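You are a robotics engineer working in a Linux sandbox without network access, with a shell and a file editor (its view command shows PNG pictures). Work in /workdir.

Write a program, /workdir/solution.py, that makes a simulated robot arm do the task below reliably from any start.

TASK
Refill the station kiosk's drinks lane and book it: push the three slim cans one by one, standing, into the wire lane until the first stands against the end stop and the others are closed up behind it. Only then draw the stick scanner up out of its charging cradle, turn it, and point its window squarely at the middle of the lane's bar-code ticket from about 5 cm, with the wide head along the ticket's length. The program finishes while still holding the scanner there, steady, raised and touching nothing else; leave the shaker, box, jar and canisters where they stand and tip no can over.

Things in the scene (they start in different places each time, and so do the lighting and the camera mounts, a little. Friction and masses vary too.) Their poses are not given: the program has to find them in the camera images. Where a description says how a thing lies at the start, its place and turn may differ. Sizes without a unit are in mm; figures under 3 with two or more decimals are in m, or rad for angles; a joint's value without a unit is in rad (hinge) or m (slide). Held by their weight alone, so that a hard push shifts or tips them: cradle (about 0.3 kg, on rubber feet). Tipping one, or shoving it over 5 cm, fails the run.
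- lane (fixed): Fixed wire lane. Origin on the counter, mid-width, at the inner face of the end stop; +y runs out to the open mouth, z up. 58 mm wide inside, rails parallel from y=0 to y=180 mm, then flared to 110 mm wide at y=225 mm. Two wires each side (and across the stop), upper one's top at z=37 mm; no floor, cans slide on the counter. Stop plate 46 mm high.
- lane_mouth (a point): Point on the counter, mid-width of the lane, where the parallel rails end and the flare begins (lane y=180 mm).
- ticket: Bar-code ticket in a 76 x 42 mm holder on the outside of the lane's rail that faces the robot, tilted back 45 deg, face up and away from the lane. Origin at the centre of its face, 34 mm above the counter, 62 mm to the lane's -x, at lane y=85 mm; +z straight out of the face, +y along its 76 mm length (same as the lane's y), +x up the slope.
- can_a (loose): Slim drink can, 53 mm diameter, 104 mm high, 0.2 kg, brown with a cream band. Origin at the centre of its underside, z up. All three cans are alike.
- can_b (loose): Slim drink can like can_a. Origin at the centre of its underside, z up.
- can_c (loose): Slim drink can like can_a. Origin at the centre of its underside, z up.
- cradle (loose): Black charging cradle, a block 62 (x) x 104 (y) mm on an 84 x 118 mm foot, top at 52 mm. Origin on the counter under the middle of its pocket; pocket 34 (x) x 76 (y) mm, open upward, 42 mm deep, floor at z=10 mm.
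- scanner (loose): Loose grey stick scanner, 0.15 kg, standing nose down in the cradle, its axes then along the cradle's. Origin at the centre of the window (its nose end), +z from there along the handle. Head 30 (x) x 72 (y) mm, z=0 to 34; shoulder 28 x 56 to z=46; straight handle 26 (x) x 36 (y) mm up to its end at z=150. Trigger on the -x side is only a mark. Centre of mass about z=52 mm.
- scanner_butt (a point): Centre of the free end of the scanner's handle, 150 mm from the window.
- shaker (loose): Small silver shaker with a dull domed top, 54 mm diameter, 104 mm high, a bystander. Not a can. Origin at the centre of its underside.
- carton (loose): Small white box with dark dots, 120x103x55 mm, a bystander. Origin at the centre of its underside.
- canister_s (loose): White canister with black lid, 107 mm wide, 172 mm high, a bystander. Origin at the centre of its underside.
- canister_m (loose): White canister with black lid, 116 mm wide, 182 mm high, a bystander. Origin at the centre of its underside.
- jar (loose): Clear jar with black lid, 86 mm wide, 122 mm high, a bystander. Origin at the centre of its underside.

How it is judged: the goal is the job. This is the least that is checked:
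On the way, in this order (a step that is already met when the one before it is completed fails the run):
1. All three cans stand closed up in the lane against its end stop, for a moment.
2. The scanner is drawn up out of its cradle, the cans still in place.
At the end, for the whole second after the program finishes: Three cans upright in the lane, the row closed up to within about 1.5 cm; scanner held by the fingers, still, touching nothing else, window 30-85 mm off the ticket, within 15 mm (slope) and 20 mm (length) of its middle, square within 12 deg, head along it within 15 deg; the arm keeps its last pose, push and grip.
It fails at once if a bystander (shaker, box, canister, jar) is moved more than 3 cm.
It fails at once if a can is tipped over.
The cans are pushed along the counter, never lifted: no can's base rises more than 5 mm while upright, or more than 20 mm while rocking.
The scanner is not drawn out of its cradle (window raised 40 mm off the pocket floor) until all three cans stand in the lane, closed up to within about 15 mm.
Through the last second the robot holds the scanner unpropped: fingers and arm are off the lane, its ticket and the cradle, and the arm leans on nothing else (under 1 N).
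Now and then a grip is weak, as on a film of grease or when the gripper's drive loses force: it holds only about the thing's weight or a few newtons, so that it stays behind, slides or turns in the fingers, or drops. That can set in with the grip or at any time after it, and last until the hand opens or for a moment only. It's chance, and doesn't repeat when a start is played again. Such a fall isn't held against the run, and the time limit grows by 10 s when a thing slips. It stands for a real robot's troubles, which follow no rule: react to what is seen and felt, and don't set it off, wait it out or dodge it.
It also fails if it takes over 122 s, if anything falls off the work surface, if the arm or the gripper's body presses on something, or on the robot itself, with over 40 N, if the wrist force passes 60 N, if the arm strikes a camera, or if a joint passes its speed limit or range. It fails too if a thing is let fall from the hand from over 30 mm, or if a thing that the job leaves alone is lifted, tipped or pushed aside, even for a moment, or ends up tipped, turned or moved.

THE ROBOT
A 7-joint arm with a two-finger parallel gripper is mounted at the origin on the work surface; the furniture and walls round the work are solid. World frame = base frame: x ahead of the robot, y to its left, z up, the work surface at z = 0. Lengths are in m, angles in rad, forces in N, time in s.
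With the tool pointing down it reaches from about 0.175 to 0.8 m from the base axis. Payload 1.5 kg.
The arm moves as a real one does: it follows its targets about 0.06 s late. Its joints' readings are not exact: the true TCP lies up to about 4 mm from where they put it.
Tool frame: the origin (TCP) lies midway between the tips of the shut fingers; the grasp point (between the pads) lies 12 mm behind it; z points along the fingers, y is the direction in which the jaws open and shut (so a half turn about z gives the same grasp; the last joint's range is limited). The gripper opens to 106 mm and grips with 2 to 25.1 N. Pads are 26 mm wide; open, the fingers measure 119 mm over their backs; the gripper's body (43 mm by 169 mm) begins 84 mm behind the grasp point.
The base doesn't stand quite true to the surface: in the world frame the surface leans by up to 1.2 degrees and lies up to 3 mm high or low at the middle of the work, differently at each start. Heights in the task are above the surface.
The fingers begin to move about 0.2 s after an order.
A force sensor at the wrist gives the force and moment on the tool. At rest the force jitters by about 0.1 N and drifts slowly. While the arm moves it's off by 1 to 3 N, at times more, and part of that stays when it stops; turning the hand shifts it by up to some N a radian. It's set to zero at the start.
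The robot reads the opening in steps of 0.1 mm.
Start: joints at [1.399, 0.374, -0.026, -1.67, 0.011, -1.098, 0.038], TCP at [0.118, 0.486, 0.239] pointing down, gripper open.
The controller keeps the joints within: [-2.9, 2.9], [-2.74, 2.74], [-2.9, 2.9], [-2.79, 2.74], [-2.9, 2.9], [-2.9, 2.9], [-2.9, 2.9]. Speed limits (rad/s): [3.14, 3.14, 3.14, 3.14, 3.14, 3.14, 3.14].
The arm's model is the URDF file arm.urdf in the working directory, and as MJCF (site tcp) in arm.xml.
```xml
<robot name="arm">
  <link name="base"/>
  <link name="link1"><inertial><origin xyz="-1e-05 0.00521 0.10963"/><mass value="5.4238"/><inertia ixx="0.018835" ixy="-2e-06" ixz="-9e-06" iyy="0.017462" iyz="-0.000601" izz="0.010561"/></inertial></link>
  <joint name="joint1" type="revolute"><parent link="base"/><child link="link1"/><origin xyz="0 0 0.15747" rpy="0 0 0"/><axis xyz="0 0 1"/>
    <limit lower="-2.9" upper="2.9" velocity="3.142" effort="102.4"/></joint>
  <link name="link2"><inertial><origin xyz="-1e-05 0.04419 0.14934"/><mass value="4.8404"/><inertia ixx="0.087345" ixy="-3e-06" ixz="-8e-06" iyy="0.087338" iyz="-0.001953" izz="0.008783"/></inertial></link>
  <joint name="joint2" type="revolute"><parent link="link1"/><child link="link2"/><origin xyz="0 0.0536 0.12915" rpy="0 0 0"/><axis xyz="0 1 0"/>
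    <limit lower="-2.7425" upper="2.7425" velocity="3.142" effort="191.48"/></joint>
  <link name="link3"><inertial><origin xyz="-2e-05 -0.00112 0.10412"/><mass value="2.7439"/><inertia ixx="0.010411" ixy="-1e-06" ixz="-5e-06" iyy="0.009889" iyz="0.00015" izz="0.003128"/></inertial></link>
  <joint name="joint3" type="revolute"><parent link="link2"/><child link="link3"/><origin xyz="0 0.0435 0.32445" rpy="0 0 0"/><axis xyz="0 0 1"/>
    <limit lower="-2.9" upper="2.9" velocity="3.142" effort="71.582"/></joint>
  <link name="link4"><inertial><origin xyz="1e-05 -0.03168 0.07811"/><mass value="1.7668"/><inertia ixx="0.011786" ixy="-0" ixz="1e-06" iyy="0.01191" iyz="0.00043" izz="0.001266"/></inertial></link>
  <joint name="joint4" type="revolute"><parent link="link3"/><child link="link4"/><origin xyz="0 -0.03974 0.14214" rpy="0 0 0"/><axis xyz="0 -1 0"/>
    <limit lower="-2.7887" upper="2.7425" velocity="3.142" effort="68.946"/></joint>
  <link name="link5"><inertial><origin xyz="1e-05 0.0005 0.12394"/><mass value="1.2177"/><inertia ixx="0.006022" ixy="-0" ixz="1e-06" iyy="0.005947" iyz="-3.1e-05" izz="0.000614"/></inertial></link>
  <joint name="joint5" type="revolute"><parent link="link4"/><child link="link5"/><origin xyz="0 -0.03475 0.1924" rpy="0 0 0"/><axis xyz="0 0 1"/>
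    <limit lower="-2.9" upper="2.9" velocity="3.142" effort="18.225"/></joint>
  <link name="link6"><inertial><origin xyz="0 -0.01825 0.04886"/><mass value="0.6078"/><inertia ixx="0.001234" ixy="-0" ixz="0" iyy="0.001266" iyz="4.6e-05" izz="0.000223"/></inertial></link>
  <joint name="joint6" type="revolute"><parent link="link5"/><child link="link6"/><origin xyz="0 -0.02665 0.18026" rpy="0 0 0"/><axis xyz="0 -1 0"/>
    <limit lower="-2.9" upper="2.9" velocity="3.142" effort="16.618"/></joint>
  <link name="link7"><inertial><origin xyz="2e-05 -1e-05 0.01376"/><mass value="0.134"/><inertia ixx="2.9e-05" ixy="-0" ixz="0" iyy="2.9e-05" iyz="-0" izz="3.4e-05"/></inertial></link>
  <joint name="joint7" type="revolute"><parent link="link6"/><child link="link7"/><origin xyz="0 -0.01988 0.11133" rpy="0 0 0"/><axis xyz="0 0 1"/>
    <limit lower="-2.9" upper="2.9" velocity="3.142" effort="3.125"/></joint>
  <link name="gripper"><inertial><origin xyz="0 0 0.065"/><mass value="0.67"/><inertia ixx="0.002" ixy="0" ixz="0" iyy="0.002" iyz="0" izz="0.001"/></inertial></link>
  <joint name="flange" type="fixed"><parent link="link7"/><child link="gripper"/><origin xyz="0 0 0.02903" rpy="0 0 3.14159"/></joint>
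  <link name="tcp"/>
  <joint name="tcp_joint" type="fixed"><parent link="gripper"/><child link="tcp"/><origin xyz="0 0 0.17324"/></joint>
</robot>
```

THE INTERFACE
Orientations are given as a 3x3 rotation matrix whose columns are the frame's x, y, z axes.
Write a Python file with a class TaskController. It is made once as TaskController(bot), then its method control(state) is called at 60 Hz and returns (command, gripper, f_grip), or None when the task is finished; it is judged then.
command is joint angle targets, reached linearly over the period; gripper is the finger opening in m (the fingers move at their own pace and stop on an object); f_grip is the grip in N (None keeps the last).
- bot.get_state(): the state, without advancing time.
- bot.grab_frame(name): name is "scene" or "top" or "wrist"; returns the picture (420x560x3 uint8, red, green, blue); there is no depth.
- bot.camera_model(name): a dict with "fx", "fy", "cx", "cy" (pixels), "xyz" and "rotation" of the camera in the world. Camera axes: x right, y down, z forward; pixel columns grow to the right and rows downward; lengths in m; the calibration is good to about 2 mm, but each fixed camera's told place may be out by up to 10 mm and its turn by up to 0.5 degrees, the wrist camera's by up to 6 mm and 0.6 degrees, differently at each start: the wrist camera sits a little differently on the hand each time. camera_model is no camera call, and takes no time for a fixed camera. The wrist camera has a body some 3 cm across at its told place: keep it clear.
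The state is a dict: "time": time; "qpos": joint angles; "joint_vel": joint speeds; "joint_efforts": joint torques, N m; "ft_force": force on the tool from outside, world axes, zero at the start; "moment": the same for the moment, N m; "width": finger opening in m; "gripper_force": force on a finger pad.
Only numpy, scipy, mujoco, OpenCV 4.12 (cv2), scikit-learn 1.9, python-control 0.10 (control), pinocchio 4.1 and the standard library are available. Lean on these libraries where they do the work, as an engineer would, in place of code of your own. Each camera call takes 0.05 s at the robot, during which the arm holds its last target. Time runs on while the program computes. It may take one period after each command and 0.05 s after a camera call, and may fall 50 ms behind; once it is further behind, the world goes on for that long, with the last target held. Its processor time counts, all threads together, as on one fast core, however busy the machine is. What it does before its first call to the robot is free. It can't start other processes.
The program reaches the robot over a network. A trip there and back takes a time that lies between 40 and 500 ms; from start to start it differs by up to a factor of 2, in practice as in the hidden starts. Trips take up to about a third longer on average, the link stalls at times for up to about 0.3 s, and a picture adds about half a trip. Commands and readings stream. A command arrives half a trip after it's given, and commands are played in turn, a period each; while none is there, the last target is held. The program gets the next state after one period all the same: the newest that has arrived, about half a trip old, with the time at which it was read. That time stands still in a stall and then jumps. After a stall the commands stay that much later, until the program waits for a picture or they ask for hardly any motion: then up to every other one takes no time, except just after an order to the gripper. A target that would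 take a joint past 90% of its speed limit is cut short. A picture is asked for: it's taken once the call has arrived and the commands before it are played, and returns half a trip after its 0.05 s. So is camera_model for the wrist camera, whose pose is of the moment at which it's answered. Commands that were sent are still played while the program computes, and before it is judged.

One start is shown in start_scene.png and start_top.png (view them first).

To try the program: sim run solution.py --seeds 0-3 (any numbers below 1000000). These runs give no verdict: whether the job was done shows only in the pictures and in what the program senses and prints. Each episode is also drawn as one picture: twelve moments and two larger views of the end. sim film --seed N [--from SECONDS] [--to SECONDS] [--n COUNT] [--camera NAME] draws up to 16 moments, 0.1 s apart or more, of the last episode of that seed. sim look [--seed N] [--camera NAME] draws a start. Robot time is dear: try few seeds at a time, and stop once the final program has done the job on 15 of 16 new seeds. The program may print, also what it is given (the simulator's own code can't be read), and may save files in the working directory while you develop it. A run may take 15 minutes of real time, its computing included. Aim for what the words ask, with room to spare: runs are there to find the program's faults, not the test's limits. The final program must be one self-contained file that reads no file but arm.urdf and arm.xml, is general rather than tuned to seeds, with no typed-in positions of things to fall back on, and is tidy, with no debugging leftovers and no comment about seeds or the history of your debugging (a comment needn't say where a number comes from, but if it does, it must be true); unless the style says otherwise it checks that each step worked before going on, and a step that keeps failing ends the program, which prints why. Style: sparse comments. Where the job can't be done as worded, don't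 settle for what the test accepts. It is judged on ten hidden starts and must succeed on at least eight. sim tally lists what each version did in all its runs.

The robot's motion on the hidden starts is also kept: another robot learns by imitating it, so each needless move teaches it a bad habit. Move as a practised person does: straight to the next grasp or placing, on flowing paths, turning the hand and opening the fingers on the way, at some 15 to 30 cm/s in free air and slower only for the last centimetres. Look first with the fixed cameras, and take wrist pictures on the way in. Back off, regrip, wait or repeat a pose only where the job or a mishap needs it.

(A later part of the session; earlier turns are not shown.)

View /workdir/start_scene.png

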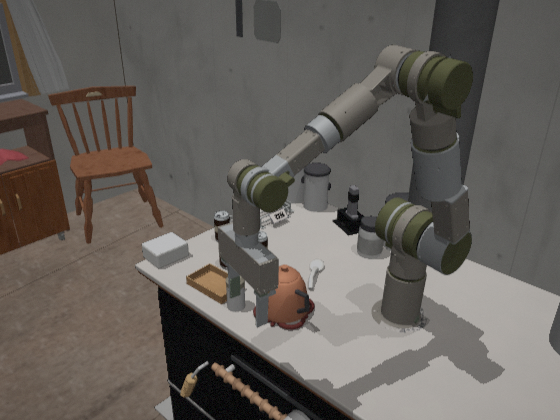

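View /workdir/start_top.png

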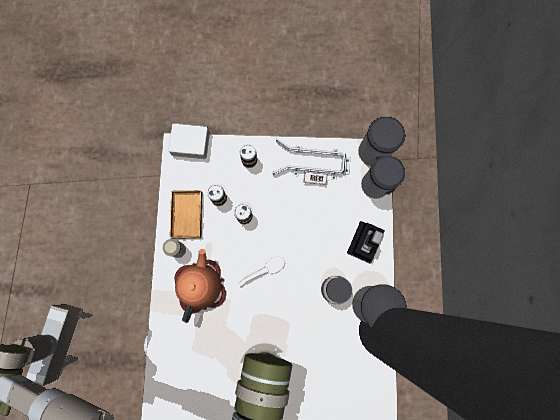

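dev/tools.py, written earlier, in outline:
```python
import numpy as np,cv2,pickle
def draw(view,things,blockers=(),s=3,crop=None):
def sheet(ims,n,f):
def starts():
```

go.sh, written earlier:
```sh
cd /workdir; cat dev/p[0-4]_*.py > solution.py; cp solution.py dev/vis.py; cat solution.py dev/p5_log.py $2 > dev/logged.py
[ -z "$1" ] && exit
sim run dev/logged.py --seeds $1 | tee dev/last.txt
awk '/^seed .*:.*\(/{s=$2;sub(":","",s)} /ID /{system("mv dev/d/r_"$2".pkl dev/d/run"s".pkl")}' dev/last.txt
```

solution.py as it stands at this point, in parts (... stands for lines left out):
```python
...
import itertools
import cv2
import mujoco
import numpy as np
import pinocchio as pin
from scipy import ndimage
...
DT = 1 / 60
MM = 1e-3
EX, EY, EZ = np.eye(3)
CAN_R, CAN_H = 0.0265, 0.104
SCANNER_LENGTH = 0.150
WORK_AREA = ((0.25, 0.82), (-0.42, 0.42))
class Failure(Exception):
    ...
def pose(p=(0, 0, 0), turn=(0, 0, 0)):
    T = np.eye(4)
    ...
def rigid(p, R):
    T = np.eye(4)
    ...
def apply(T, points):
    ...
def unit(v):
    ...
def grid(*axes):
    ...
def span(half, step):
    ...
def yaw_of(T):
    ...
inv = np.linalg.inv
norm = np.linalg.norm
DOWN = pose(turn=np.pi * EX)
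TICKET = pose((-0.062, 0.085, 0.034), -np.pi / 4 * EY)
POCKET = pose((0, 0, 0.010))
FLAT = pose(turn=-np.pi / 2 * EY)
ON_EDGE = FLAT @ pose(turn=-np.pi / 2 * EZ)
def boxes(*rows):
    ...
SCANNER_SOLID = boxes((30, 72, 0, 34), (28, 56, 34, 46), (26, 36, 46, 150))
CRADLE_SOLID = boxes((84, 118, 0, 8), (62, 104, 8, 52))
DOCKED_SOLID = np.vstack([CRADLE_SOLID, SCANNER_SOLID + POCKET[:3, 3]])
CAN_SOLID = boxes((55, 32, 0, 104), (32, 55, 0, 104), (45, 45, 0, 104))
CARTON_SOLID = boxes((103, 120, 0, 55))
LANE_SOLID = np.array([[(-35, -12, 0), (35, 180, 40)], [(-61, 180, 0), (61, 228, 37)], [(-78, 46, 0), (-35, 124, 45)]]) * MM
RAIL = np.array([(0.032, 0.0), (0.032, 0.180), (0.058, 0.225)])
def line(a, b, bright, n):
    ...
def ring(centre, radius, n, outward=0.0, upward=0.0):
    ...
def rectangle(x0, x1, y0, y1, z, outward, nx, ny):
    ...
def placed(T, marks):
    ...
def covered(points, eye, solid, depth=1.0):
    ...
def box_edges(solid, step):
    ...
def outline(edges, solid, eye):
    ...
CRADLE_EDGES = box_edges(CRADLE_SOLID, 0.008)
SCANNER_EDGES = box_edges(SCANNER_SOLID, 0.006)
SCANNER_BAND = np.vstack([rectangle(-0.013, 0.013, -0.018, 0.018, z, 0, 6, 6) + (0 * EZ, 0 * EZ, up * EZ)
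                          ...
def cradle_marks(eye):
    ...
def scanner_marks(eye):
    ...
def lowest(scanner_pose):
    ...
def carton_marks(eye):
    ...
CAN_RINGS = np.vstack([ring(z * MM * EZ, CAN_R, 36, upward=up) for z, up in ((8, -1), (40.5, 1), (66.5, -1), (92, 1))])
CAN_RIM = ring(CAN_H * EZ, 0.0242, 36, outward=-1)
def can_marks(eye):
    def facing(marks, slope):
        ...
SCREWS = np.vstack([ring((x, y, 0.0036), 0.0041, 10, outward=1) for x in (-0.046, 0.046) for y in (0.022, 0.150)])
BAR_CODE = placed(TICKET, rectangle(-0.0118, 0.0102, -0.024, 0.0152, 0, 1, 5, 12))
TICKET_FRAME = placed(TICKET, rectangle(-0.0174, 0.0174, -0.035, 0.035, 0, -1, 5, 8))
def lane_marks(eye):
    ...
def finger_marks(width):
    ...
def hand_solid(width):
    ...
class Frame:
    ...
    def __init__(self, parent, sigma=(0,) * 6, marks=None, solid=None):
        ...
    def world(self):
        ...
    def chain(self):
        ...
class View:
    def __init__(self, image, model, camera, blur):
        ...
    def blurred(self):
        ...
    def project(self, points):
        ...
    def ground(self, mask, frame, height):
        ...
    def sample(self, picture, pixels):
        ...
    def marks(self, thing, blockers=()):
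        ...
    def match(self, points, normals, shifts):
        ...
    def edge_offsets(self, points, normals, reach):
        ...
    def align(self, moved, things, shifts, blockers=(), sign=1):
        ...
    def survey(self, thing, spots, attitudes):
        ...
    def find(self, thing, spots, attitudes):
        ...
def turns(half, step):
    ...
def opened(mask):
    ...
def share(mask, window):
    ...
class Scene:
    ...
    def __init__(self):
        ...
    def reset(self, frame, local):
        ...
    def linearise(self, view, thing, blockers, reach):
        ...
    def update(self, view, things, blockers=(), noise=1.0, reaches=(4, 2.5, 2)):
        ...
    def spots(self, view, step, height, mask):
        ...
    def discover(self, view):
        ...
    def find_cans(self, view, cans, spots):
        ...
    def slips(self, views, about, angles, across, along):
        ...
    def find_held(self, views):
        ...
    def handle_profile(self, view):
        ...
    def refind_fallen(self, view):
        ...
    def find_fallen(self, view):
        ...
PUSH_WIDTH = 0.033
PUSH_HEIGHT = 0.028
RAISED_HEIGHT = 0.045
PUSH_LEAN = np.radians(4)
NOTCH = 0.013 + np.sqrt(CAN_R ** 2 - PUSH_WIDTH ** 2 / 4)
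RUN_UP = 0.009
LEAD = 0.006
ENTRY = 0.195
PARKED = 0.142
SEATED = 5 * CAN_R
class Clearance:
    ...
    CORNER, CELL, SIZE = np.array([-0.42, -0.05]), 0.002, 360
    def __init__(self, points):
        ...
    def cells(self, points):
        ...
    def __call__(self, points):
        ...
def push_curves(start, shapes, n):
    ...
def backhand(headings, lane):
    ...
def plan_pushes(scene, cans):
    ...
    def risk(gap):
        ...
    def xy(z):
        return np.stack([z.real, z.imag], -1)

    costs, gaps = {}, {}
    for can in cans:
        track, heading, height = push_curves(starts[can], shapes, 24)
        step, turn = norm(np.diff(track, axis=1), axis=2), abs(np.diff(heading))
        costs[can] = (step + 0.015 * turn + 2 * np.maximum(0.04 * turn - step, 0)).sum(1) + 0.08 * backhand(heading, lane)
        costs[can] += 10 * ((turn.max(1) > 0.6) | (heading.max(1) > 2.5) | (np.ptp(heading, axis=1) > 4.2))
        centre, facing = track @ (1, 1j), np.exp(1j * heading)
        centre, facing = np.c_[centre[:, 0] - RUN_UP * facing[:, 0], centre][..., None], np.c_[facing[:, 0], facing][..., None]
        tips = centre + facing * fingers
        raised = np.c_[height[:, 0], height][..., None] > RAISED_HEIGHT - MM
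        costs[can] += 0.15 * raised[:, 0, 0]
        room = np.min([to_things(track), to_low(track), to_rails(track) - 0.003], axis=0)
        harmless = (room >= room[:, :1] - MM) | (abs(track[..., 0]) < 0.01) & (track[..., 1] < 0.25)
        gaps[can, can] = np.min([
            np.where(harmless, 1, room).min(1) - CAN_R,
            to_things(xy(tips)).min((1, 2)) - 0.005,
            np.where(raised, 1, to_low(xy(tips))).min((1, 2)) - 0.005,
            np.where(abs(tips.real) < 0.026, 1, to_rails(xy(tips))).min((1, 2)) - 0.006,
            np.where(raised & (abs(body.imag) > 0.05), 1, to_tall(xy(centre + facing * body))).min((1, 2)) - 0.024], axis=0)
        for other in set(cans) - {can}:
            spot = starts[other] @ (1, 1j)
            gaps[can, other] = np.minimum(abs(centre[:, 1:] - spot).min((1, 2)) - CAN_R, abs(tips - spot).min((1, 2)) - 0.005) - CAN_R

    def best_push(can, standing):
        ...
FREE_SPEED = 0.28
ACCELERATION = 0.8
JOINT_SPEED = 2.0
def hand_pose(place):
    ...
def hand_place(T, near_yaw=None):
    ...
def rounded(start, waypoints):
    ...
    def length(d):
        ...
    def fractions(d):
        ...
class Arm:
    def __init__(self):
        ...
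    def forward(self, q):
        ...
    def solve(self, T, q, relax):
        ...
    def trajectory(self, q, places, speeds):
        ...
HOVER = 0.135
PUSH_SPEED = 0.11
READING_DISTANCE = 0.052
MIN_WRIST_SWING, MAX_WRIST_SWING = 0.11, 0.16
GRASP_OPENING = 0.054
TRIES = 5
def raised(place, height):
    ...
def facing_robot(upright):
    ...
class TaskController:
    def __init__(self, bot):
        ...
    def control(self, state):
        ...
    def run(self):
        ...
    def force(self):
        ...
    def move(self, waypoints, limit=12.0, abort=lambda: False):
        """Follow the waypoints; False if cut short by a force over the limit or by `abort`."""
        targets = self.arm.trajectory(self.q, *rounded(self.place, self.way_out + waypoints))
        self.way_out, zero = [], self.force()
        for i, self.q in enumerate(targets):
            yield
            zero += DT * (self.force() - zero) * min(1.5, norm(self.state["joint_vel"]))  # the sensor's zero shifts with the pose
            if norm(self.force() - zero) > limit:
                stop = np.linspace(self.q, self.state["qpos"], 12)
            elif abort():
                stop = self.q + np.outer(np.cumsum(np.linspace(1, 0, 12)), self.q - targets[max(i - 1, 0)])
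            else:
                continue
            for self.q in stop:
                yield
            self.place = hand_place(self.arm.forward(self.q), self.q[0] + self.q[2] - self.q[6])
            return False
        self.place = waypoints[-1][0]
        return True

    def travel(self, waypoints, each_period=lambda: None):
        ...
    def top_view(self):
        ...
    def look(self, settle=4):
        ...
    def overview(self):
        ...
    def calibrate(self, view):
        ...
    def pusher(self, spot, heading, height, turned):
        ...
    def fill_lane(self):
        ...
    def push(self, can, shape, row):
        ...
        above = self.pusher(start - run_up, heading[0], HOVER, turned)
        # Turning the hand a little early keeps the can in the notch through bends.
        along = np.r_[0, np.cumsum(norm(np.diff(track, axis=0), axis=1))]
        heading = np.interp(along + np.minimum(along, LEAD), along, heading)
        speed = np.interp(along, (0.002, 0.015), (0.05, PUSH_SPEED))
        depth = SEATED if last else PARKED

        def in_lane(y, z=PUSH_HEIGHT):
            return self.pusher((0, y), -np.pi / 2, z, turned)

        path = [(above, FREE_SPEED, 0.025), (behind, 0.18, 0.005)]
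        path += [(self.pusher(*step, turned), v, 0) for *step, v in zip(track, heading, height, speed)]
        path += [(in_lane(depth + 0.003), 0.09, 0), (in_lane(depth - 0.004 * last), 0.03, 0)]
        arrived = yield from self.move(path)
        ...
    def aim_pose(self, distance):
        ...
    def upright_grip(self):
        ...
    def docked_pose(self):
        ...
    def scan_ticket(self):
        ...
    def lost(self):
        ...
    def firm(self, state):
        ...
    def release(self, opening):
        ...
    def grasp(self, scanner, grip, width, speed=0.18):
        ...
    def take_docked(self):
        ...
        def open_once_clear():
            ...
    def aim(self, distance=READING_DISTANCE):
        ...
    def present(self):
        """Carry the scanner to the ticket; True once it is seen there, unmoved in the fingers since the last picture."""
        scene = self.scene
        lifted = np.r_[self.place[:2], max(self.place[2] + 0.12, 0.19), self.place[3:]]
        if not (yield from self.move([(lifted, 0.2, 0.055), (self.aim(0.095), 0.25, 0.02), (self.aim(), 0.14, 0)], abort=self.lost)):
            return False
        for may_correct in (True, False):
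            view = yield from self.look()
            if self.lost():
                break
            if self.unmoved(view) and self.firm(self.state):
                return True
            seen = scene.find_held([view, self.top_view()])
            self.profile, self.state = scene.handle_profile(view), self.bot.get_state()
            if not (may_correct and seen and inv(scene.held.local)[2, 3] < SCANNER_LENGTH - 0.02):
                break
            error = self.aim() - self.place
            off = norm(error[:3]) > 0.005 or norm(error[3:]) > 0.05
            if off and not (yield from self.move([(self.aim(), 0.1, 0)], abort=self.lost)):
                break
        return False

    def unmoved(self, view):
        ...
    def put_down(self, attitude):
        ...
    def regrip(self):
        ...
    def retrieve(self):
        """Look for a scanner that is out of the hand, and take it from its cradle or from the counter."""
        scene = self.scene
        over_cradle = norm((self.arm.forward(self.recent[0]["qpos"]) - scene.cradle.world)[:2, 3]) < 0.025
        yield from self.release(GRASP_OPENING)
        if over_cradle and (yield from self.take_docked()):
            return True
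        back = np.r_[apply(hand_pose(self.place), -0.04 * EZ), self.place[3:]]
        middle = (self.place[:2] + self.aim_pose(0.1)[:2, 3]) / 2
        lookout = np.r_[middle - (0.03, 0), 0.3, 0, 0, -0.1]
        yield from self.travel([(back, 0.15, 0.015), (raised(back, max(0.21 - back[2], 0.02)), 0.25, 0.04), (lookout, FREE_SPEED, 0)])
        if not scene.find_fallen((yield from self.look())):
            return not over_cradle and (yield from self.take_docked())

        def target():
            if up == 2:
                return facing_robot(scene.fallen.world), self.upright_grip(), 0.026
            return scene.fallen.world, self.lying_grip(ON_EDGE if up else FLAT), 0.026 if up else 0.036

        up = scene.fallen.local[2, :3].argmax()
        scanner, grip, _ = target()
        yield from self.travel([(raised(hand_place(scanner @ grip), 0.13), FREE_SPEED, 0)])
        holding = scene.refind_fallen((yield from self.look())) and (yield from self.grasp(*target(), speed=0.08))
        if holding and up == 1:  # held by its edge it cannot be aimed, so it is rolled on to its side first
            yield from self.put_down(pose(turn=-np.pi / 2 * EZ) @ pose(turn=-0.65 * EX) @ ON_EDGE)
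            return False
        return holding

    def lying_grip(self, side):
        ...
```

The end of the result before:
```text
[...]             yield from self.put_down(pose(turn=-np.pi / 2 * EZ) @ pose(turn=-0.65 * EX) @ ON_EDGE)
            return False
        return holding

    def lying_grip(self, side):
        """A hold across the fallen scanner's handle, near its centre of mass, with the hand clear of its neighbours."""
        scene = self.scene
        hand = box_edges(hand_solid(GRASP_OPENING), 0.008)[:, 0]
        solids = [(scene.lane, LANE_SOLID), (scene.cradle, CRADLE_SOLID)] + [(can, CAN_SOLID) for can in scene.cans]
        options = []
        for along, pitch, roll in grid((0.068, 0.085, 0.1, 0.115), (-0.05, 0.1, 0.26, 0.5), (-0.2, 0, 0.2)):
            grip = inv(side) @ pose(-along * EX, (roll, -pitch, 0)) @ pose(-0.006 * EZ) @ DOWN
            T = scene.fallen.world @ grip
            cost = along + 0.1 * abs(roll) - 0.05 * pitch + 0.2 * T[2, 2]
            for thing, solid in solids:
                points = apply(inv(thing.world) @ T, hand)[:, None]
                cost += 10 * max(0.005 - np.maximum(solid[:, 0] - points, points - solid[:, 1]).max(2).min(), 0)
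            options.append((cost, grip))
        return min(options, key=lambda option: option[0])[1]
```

```bash
cd /workdir; python - <<'E'
s=open('dev/p4_task.py').read()
s=s.replace("def in_lane(y, z=PUSH_HEIGHT):\n            return self.pusher((0, y), -np.pi / 2, z, turned)","def in_lane(y):\n            return self.pusher((0, y), -np.pi / 2, PUSH_HEIGHT, turned)")
s=s.replace('''            zero += DT * (self.force() - zero) * min(1.5, norm(self.state["joint_vel"]))  # the sensor's zero shifts with the pose''','''            # The sensor's zero shifts as the arm moves.
            zero += DT * (self.force() - zero) * min(1.5, norm(self.state["joint_vel"]))''')
s=s.replace('''        if not (yield from self.move([(lifted, 0.2, 0.055), (self.aim(0.095), 0.25, 0.02), (self.aim(), 0.14, 0)], abort=self.lost)):''','''        way = [(lifted, 0.2, 0.055), (self.aim(0.095), 0.25, 0.02), (self.aim(), 0.14, 0)]
        if not (yield from self.move(way, abort=self.lost)):''')
s=s.replace('''        yield from self.travel([(back, 0.15, 0.015), (raised(back, max(0.21 - back[2], 0.02)), 0.25, 0.04), (lookout, FREE_SPEED, 0)])''','''        clear = raised(back, max(0.21 - back[2], 0.02))
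        yield from self.travel([(back, 0.15, 0.015), (clear, 0.25, 0.04), (lookout, FREE_SPEED, 0)])''')
open('dev/p4_task.py','w').write(s)
s=open('dev/p2_plan.py').read()
s=s.replace("            gaps[can, other] = np.minimum(abs(centre[:, 1:] - spot).min((1, 2)) - CAN_R, abs(tips - spot).min((1, 2)) - 0.005) - CAN_R","            gaps[can, other] = np.minimum(abs(centre[:, 1:] - spot).min((1, 2)) - CAN_R,\n                                          abs(tips - spot).min((1, 2)) - 0.005) - CAN_R")
open('dev/p2_plan.py','w').write(s)
E
bash dev/go.sh; sim run solution.py --seeds 2000-2007 | tee dev/f1.txt
cat > dev/ends.py <<'E'
import sys,re
from tools import *
o=[]
for n,f in re.findall(r'seed (\d+) drawn, picture: (\S+)',open(sys.argv[1]).read()):
    im=cv2.imread(f)[675:];a=np.hstack([im[:,60:460],cv2.resize(im[100:370,740:1070],(550,450),interpolation=cv2.INTER_CUBIC)]);cv2.putText(a,n,(5,25),0,.8,(0,255,255),2);o.append(a)
sheet(o,2,'dev/a.png')
E
python dev/ends.py dev/f1.txt
```

```text
seed 2000: ran (28.42 s, 0.47 s of it while the program computed)
  peaks (forces smoothed over 0.04 s; joint_speed as a share of its limit): {'wrist_N': 5.9, 'joint_speed': 0.64}
  printed:
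    Done: lane filled, scanner on the ticket
seed 2001: ran (29.3 s, 0.53 s of it while the program computed)
  peaks (forces smoothed over 0.04 s; joint_speed as a share of its limit): {'wrist_N': 3.67, 'joint_speed': 0.64}
  printed:
    Done: lane filled, scanner on the ticket
seed 2002: ran (28.79 s, 0.57 s of it while the program computed)
  peaks (forces smoothed over 0.04 s; joint_speed as a share of its limit): {'wrist_N': 4.04, 'joint_speed': 0.64}
  printed:
    Done: lane filled, scanner on the ticket
seed 2003: ran (28.96 s, 0.47 s of it while the program computed)
  peaks (forces smoothed over 0.04 s; joint_speed as a share of its limit): {'wrist_N': 6.4, 'joint_speed': 0.64}
  printed:
    Done: lane filled, scanner on the ticket
seed 2004: ran (28.34 s, 0.51 s of it while the program computed)
  peaks (forces smoothed over 0.04 s; joint_speed as a share of its limit): {'wrist_N': 3.87, 'joint_speed': 0.64}
  printed:
    Done: lane filled, scanner on the ticket
seed 2005: ran (27.72 s, 0.59 s of it while the program computed)
  peaks (forces smoothed over 0.04 s; joint_speed as a share of its limit): {'wrist_N': 5.77, 'joint_speed': 0.64}
  printed:
    Done: lane filled, scanner on the ticket
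seed 2006: ran (27.78 s, 0.44 s of it while the program computed)
  peaks (forces smoothed over 0.04 s; joint_speed as a share of its limit): {'wrist_N': 6.31, 'joint_speed': 0.64}
  printed:
    Done: lane filled, scanner on the ticket
seed 2007: ran (29.55 s, 0.52 s of it while the program computed)
  peaks (forces smoothed over 0.04 s; joint_speed as a share of its limit): {'wrist_N': 6.41, 'joint_speed': 0.64}
  printed:
    Done: lane filled, scanner on the ticket
seed 2000 drawn, picture: /workdir/pics/film_39_2000.png
seed 2001 drawn, picture: /workdir/pics/film_39_2001.png
seed 2002 drawn, picture: /workdir/pics/film_39_2002.png
seed 2003 drawn, picture: /workdir/pics/film_39_2003.png
seed 2004 drawn, picture: /workdir/pics/film_39_2004.png
seed 2005 drawn, picture: /workdir/pics/film_39_2005.png
seed 2006 drawn, picture: /workdir/pics/film_39_2006.png
seed 2007 drawn, picture: /workdir/pics/film_39_2007.png
8 run
```

View /workdir/dev/a.png

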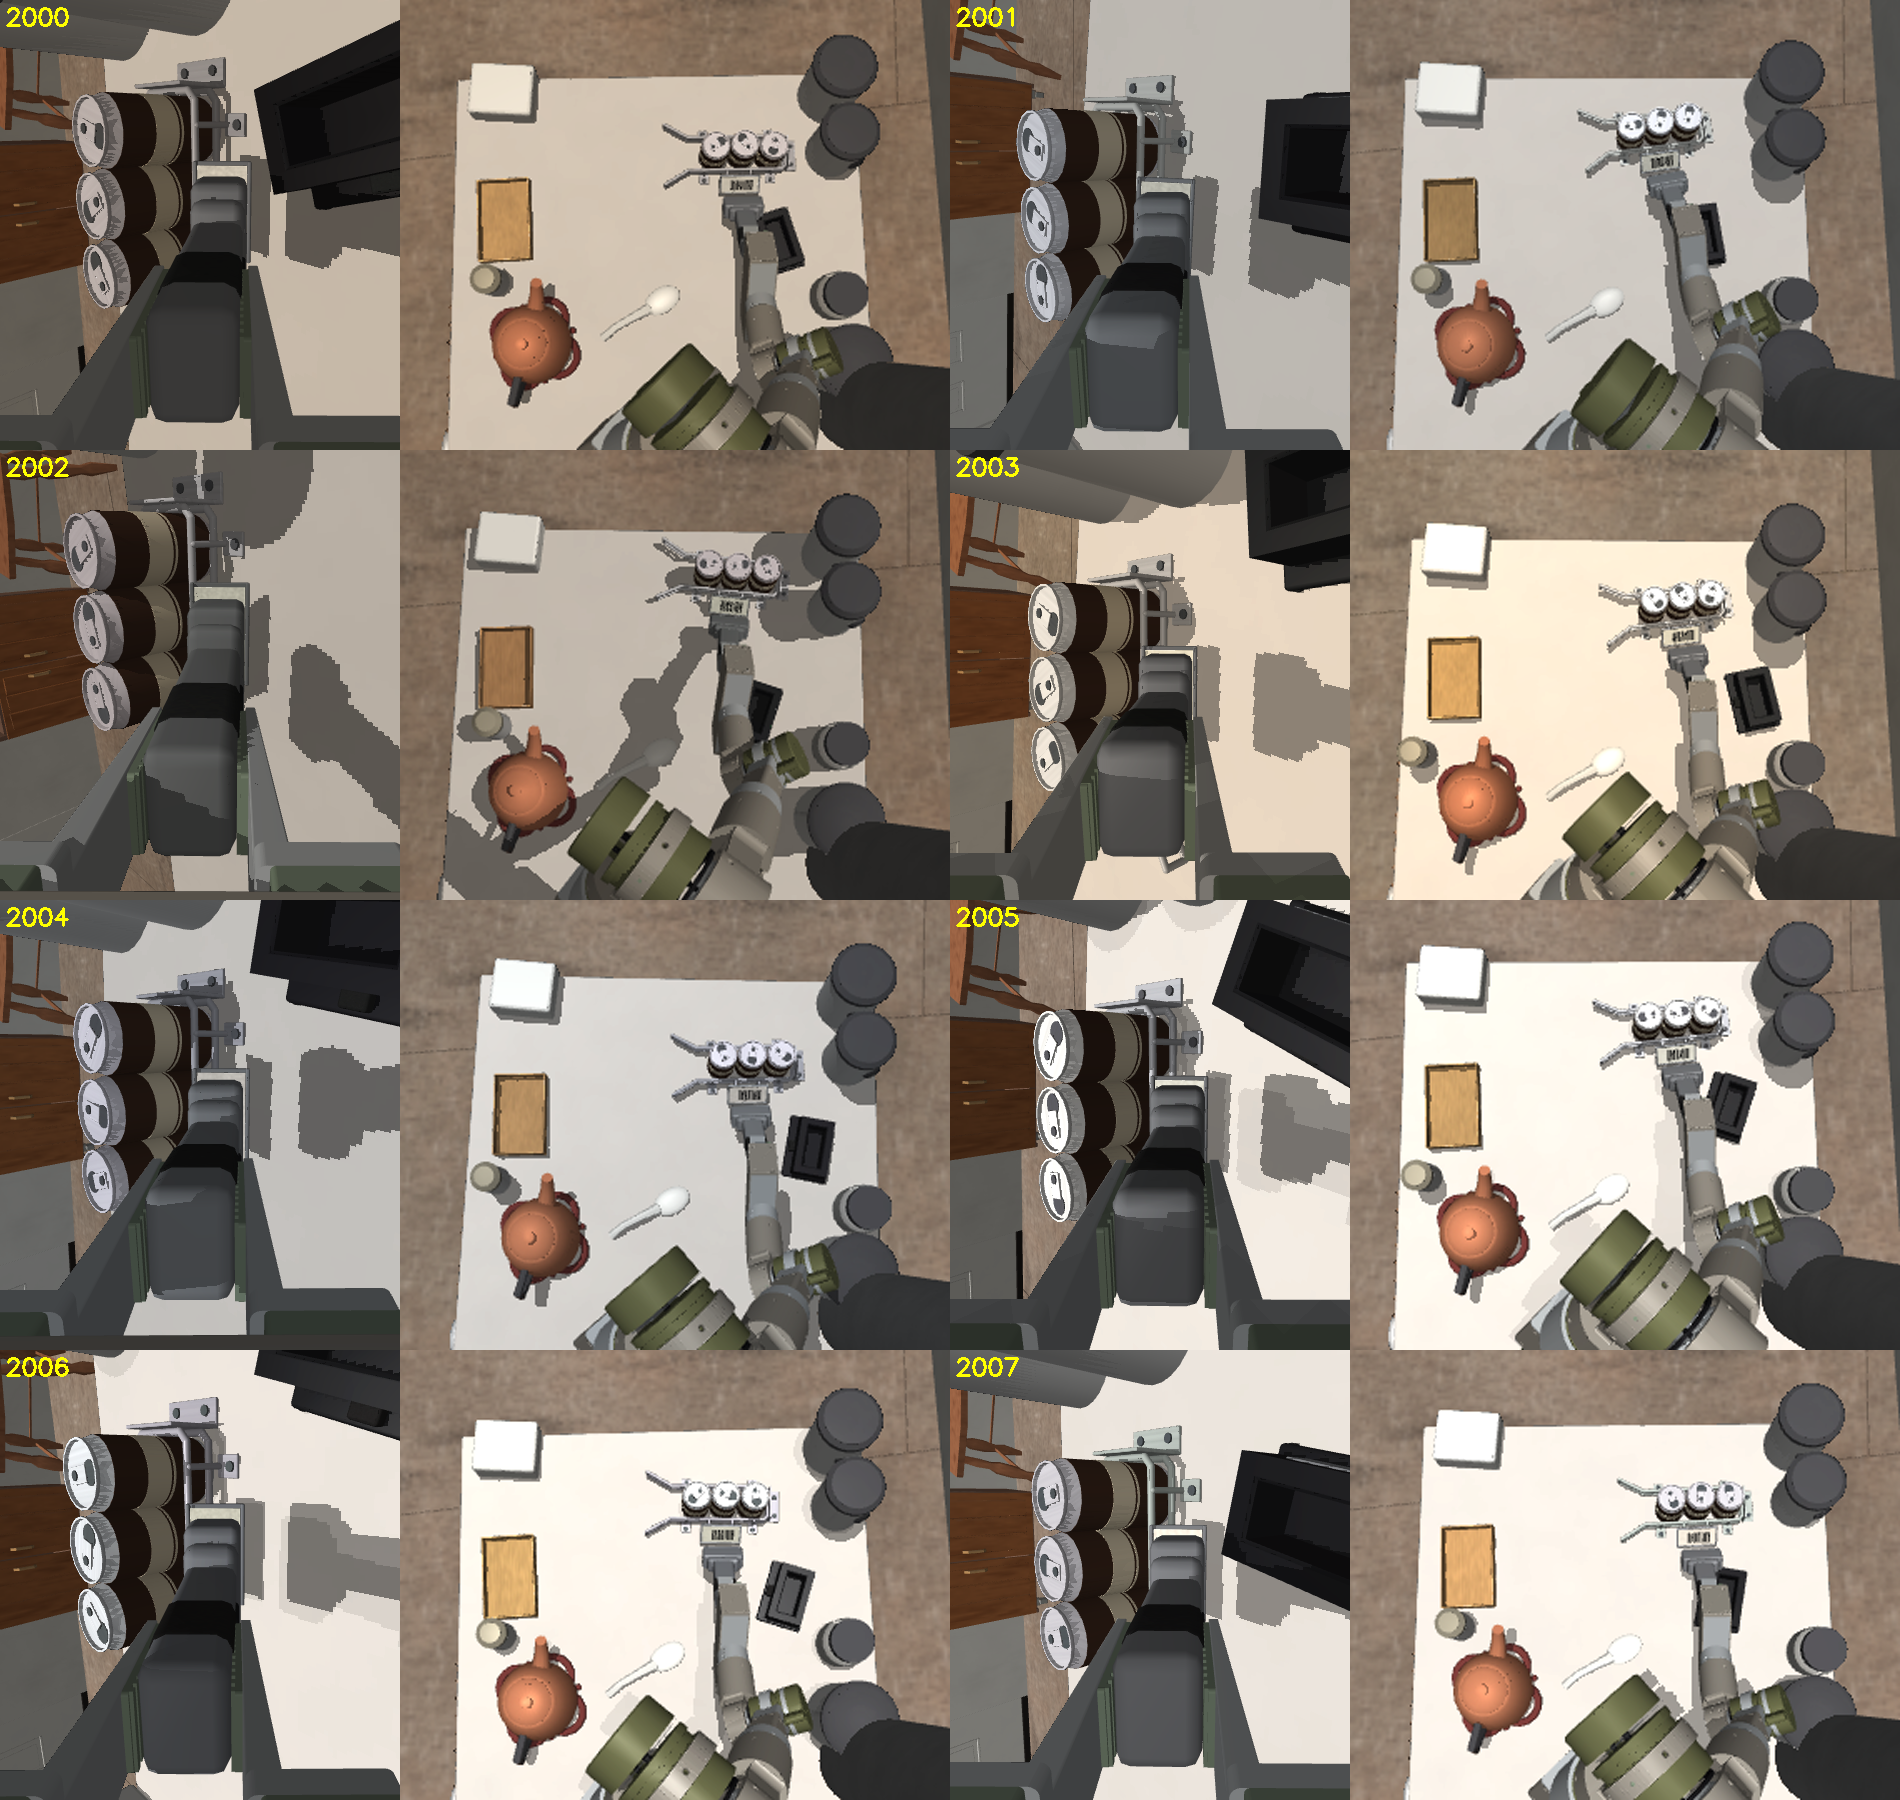

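```bash
cd /workdir; sim run solution.py --seeds 2008-2015 | tee dev/f2.txt | grep -v drawn; python dev/ends.py dev/f2.txt; sim tally | tail -8
```

View /workdir/dev/a.png

```text
seed 2008: ran (31.65 s, 0.6 s of it while the program computed)
  peaks (forces smoothed over 0.04 s; joint_speed as a share of its limit): {'wrist_N': 3.38, 'joint_speed': 0.64}
  printed:
    Done: lane filled, scanner on the ticket
seed 2009: ran (29.09 s, 0.53 s of it while the program computed)
  peaks (forces smoothed over 0.04 s; joint_speed as a share of its limit): {'wrist_N': 4.57, 'joint_speed': 0.64}
  printed:
    Done: lane filled, scanner on the ticket
seed 2010: ran (29.03 s, 0.63 s of it while the program computed)
  peaks (forces smoothed over 0.04 s; joint_speed as a share of its limit): {'wrist_N': 5.01, 'joint_speed': 0.64}
  printed:
    Done: lane filled, scanner on the ticket
seed 2011: ran (29.2 s, 0.54 s of it while the program computed)
  peaks (forces smoothed over 0.04 s; joint_speed as a share of its limit): {'wrist_N': 4.33, 'joint_speed': 0.64}
  printed:
    Done: lane filled, scanner on the ticket
seed 2012: ran (27.49 s, 0.55 s of it while the program computed)
  peaks (forces smoothed over 0.04 s; joint_speed as a share of its limit): {'wrist_N': 3.85, 'joint_speed': 0.64}
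  printed:
    Done: lane filled, scanner on the ticket
seed 2013: ran (28.81 s, 0.51 s of it while the program computed)
  peaks (forces smoothed over 0.04 s; joint_speed as a share of its limit): {'wrist_N': 5.48, 'joint_speed': 0.64}
  printed:
    Done: lane filled, scanner on the ticket
seed 2014: ran (29.03 s, 0.38 s of it while the program computed)
  peaks (forces smoothed over 0.04 s; joint_speed as a share of its limit): {'wrist_N': 4.47, 'joint_speed': 0.64}
  printed:
    Done: lane filled, scanner on the ticket
seed 2015: ran (30.92 s, 0.39 s of it while the program computed)
  peaks (forces smoothed over 0.04 s; joint_speed as a share of its limit): {'wrist_N': 5.82, 'joint_speed': 0.64}
  printed:
    Done: lane filled, scanner on the ticket
8 run
version 7, dev/logged.py: 1 runs, on seeds 5; peak wrist force 4 N, highest fall 69 mm, largest shift of a thing to be left alone 0 mm
version 8, dev/logged.py: 1 runs, on seeds 6; peak wrist force 22 N, highest fall 0 mm, largest shift of a thing to be left alone 0 mm
version 9, dev/logged.py: 1 runs, on seeds 7; peak wrist force 5 N, highest fall 0 mm, largest shift of a thing to be left alone 0 mm
version 10, dev/logged.py: 1 runs, on seeds 10; peak wrist force 61 N, highest fall 63 mm, largest shift of a thing to be left alone 0 mm
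version 11, dev/logged.py: 1 runs, on seeds 179; peak wrist force 4 N, highest fall 44 mm, largest shift of a thing to be left alone 0 mm
version 12, dev/logged.py: 1 runs, on seeds 10; peak wrist force 9 N, highest fall 59 mm, largest shift of a thing to be left alone 0 mm
version 13, dev/logged.py: 1 runs, on seeds 11; peak wrist force 4 N, highest fall 6 mm, largest shift of a thing to be left alone 0 mm
version 14, solution.py as it stands: 16 runs, on seeds 2000-2015; peak wrist force 6 N, highest fall 0 mm, largest shift of a thing to be left alone 0 mm
```

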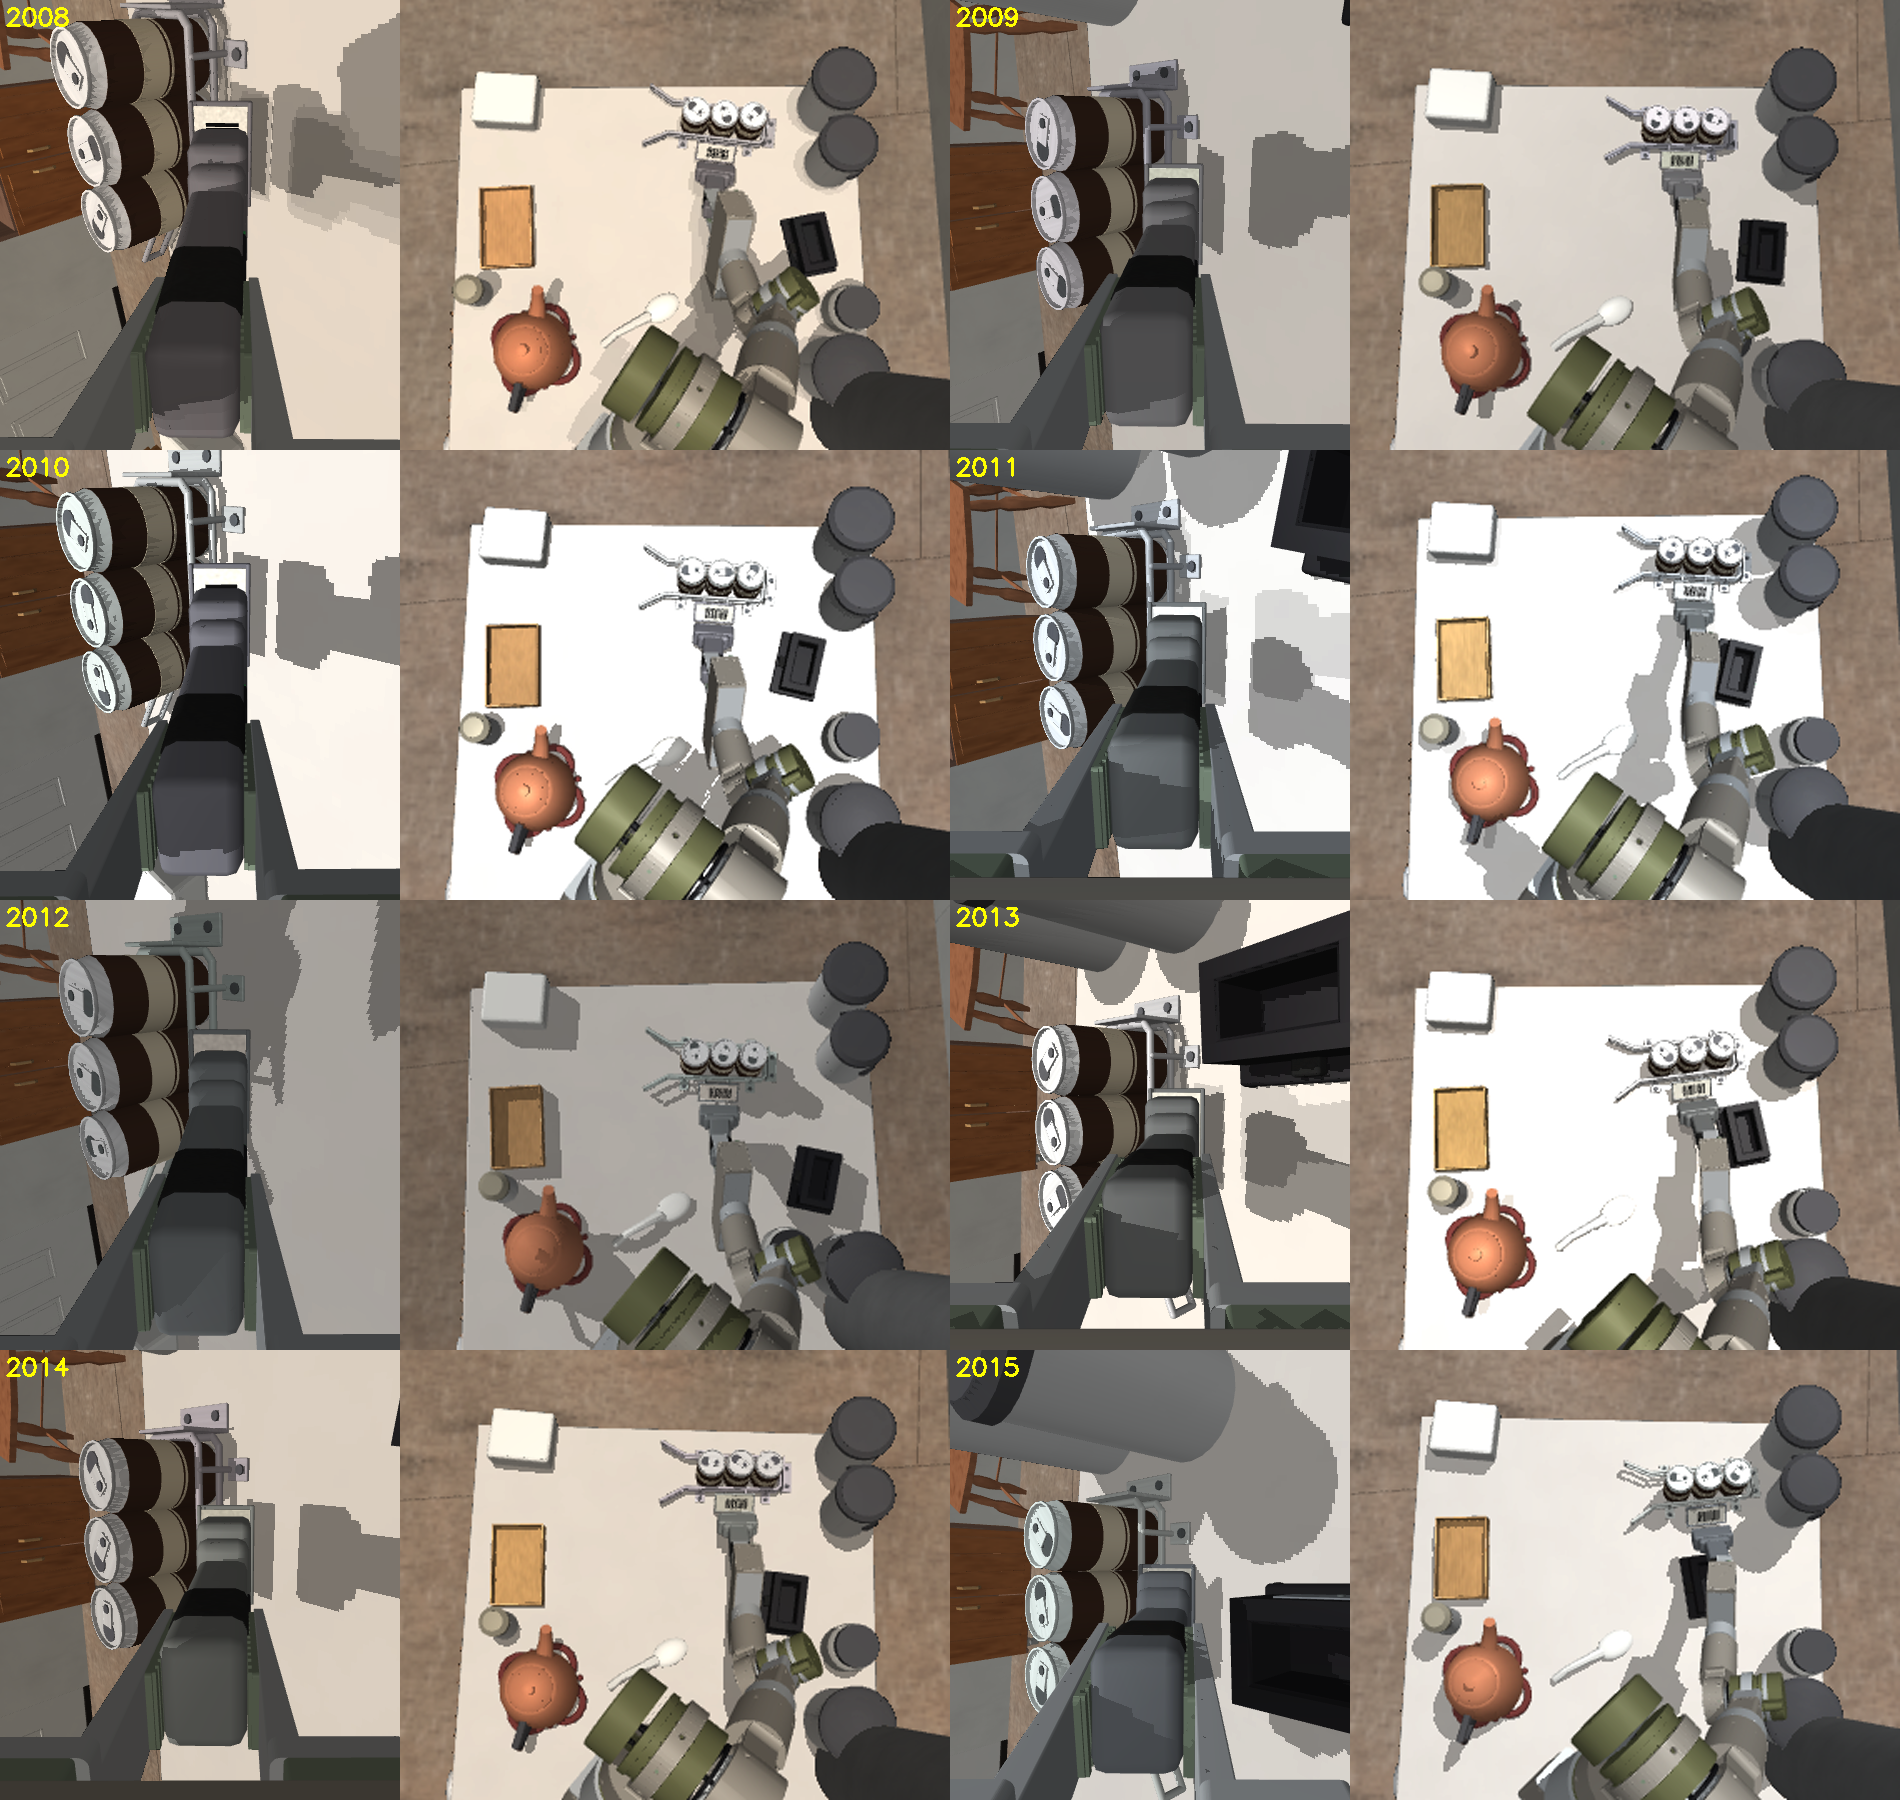

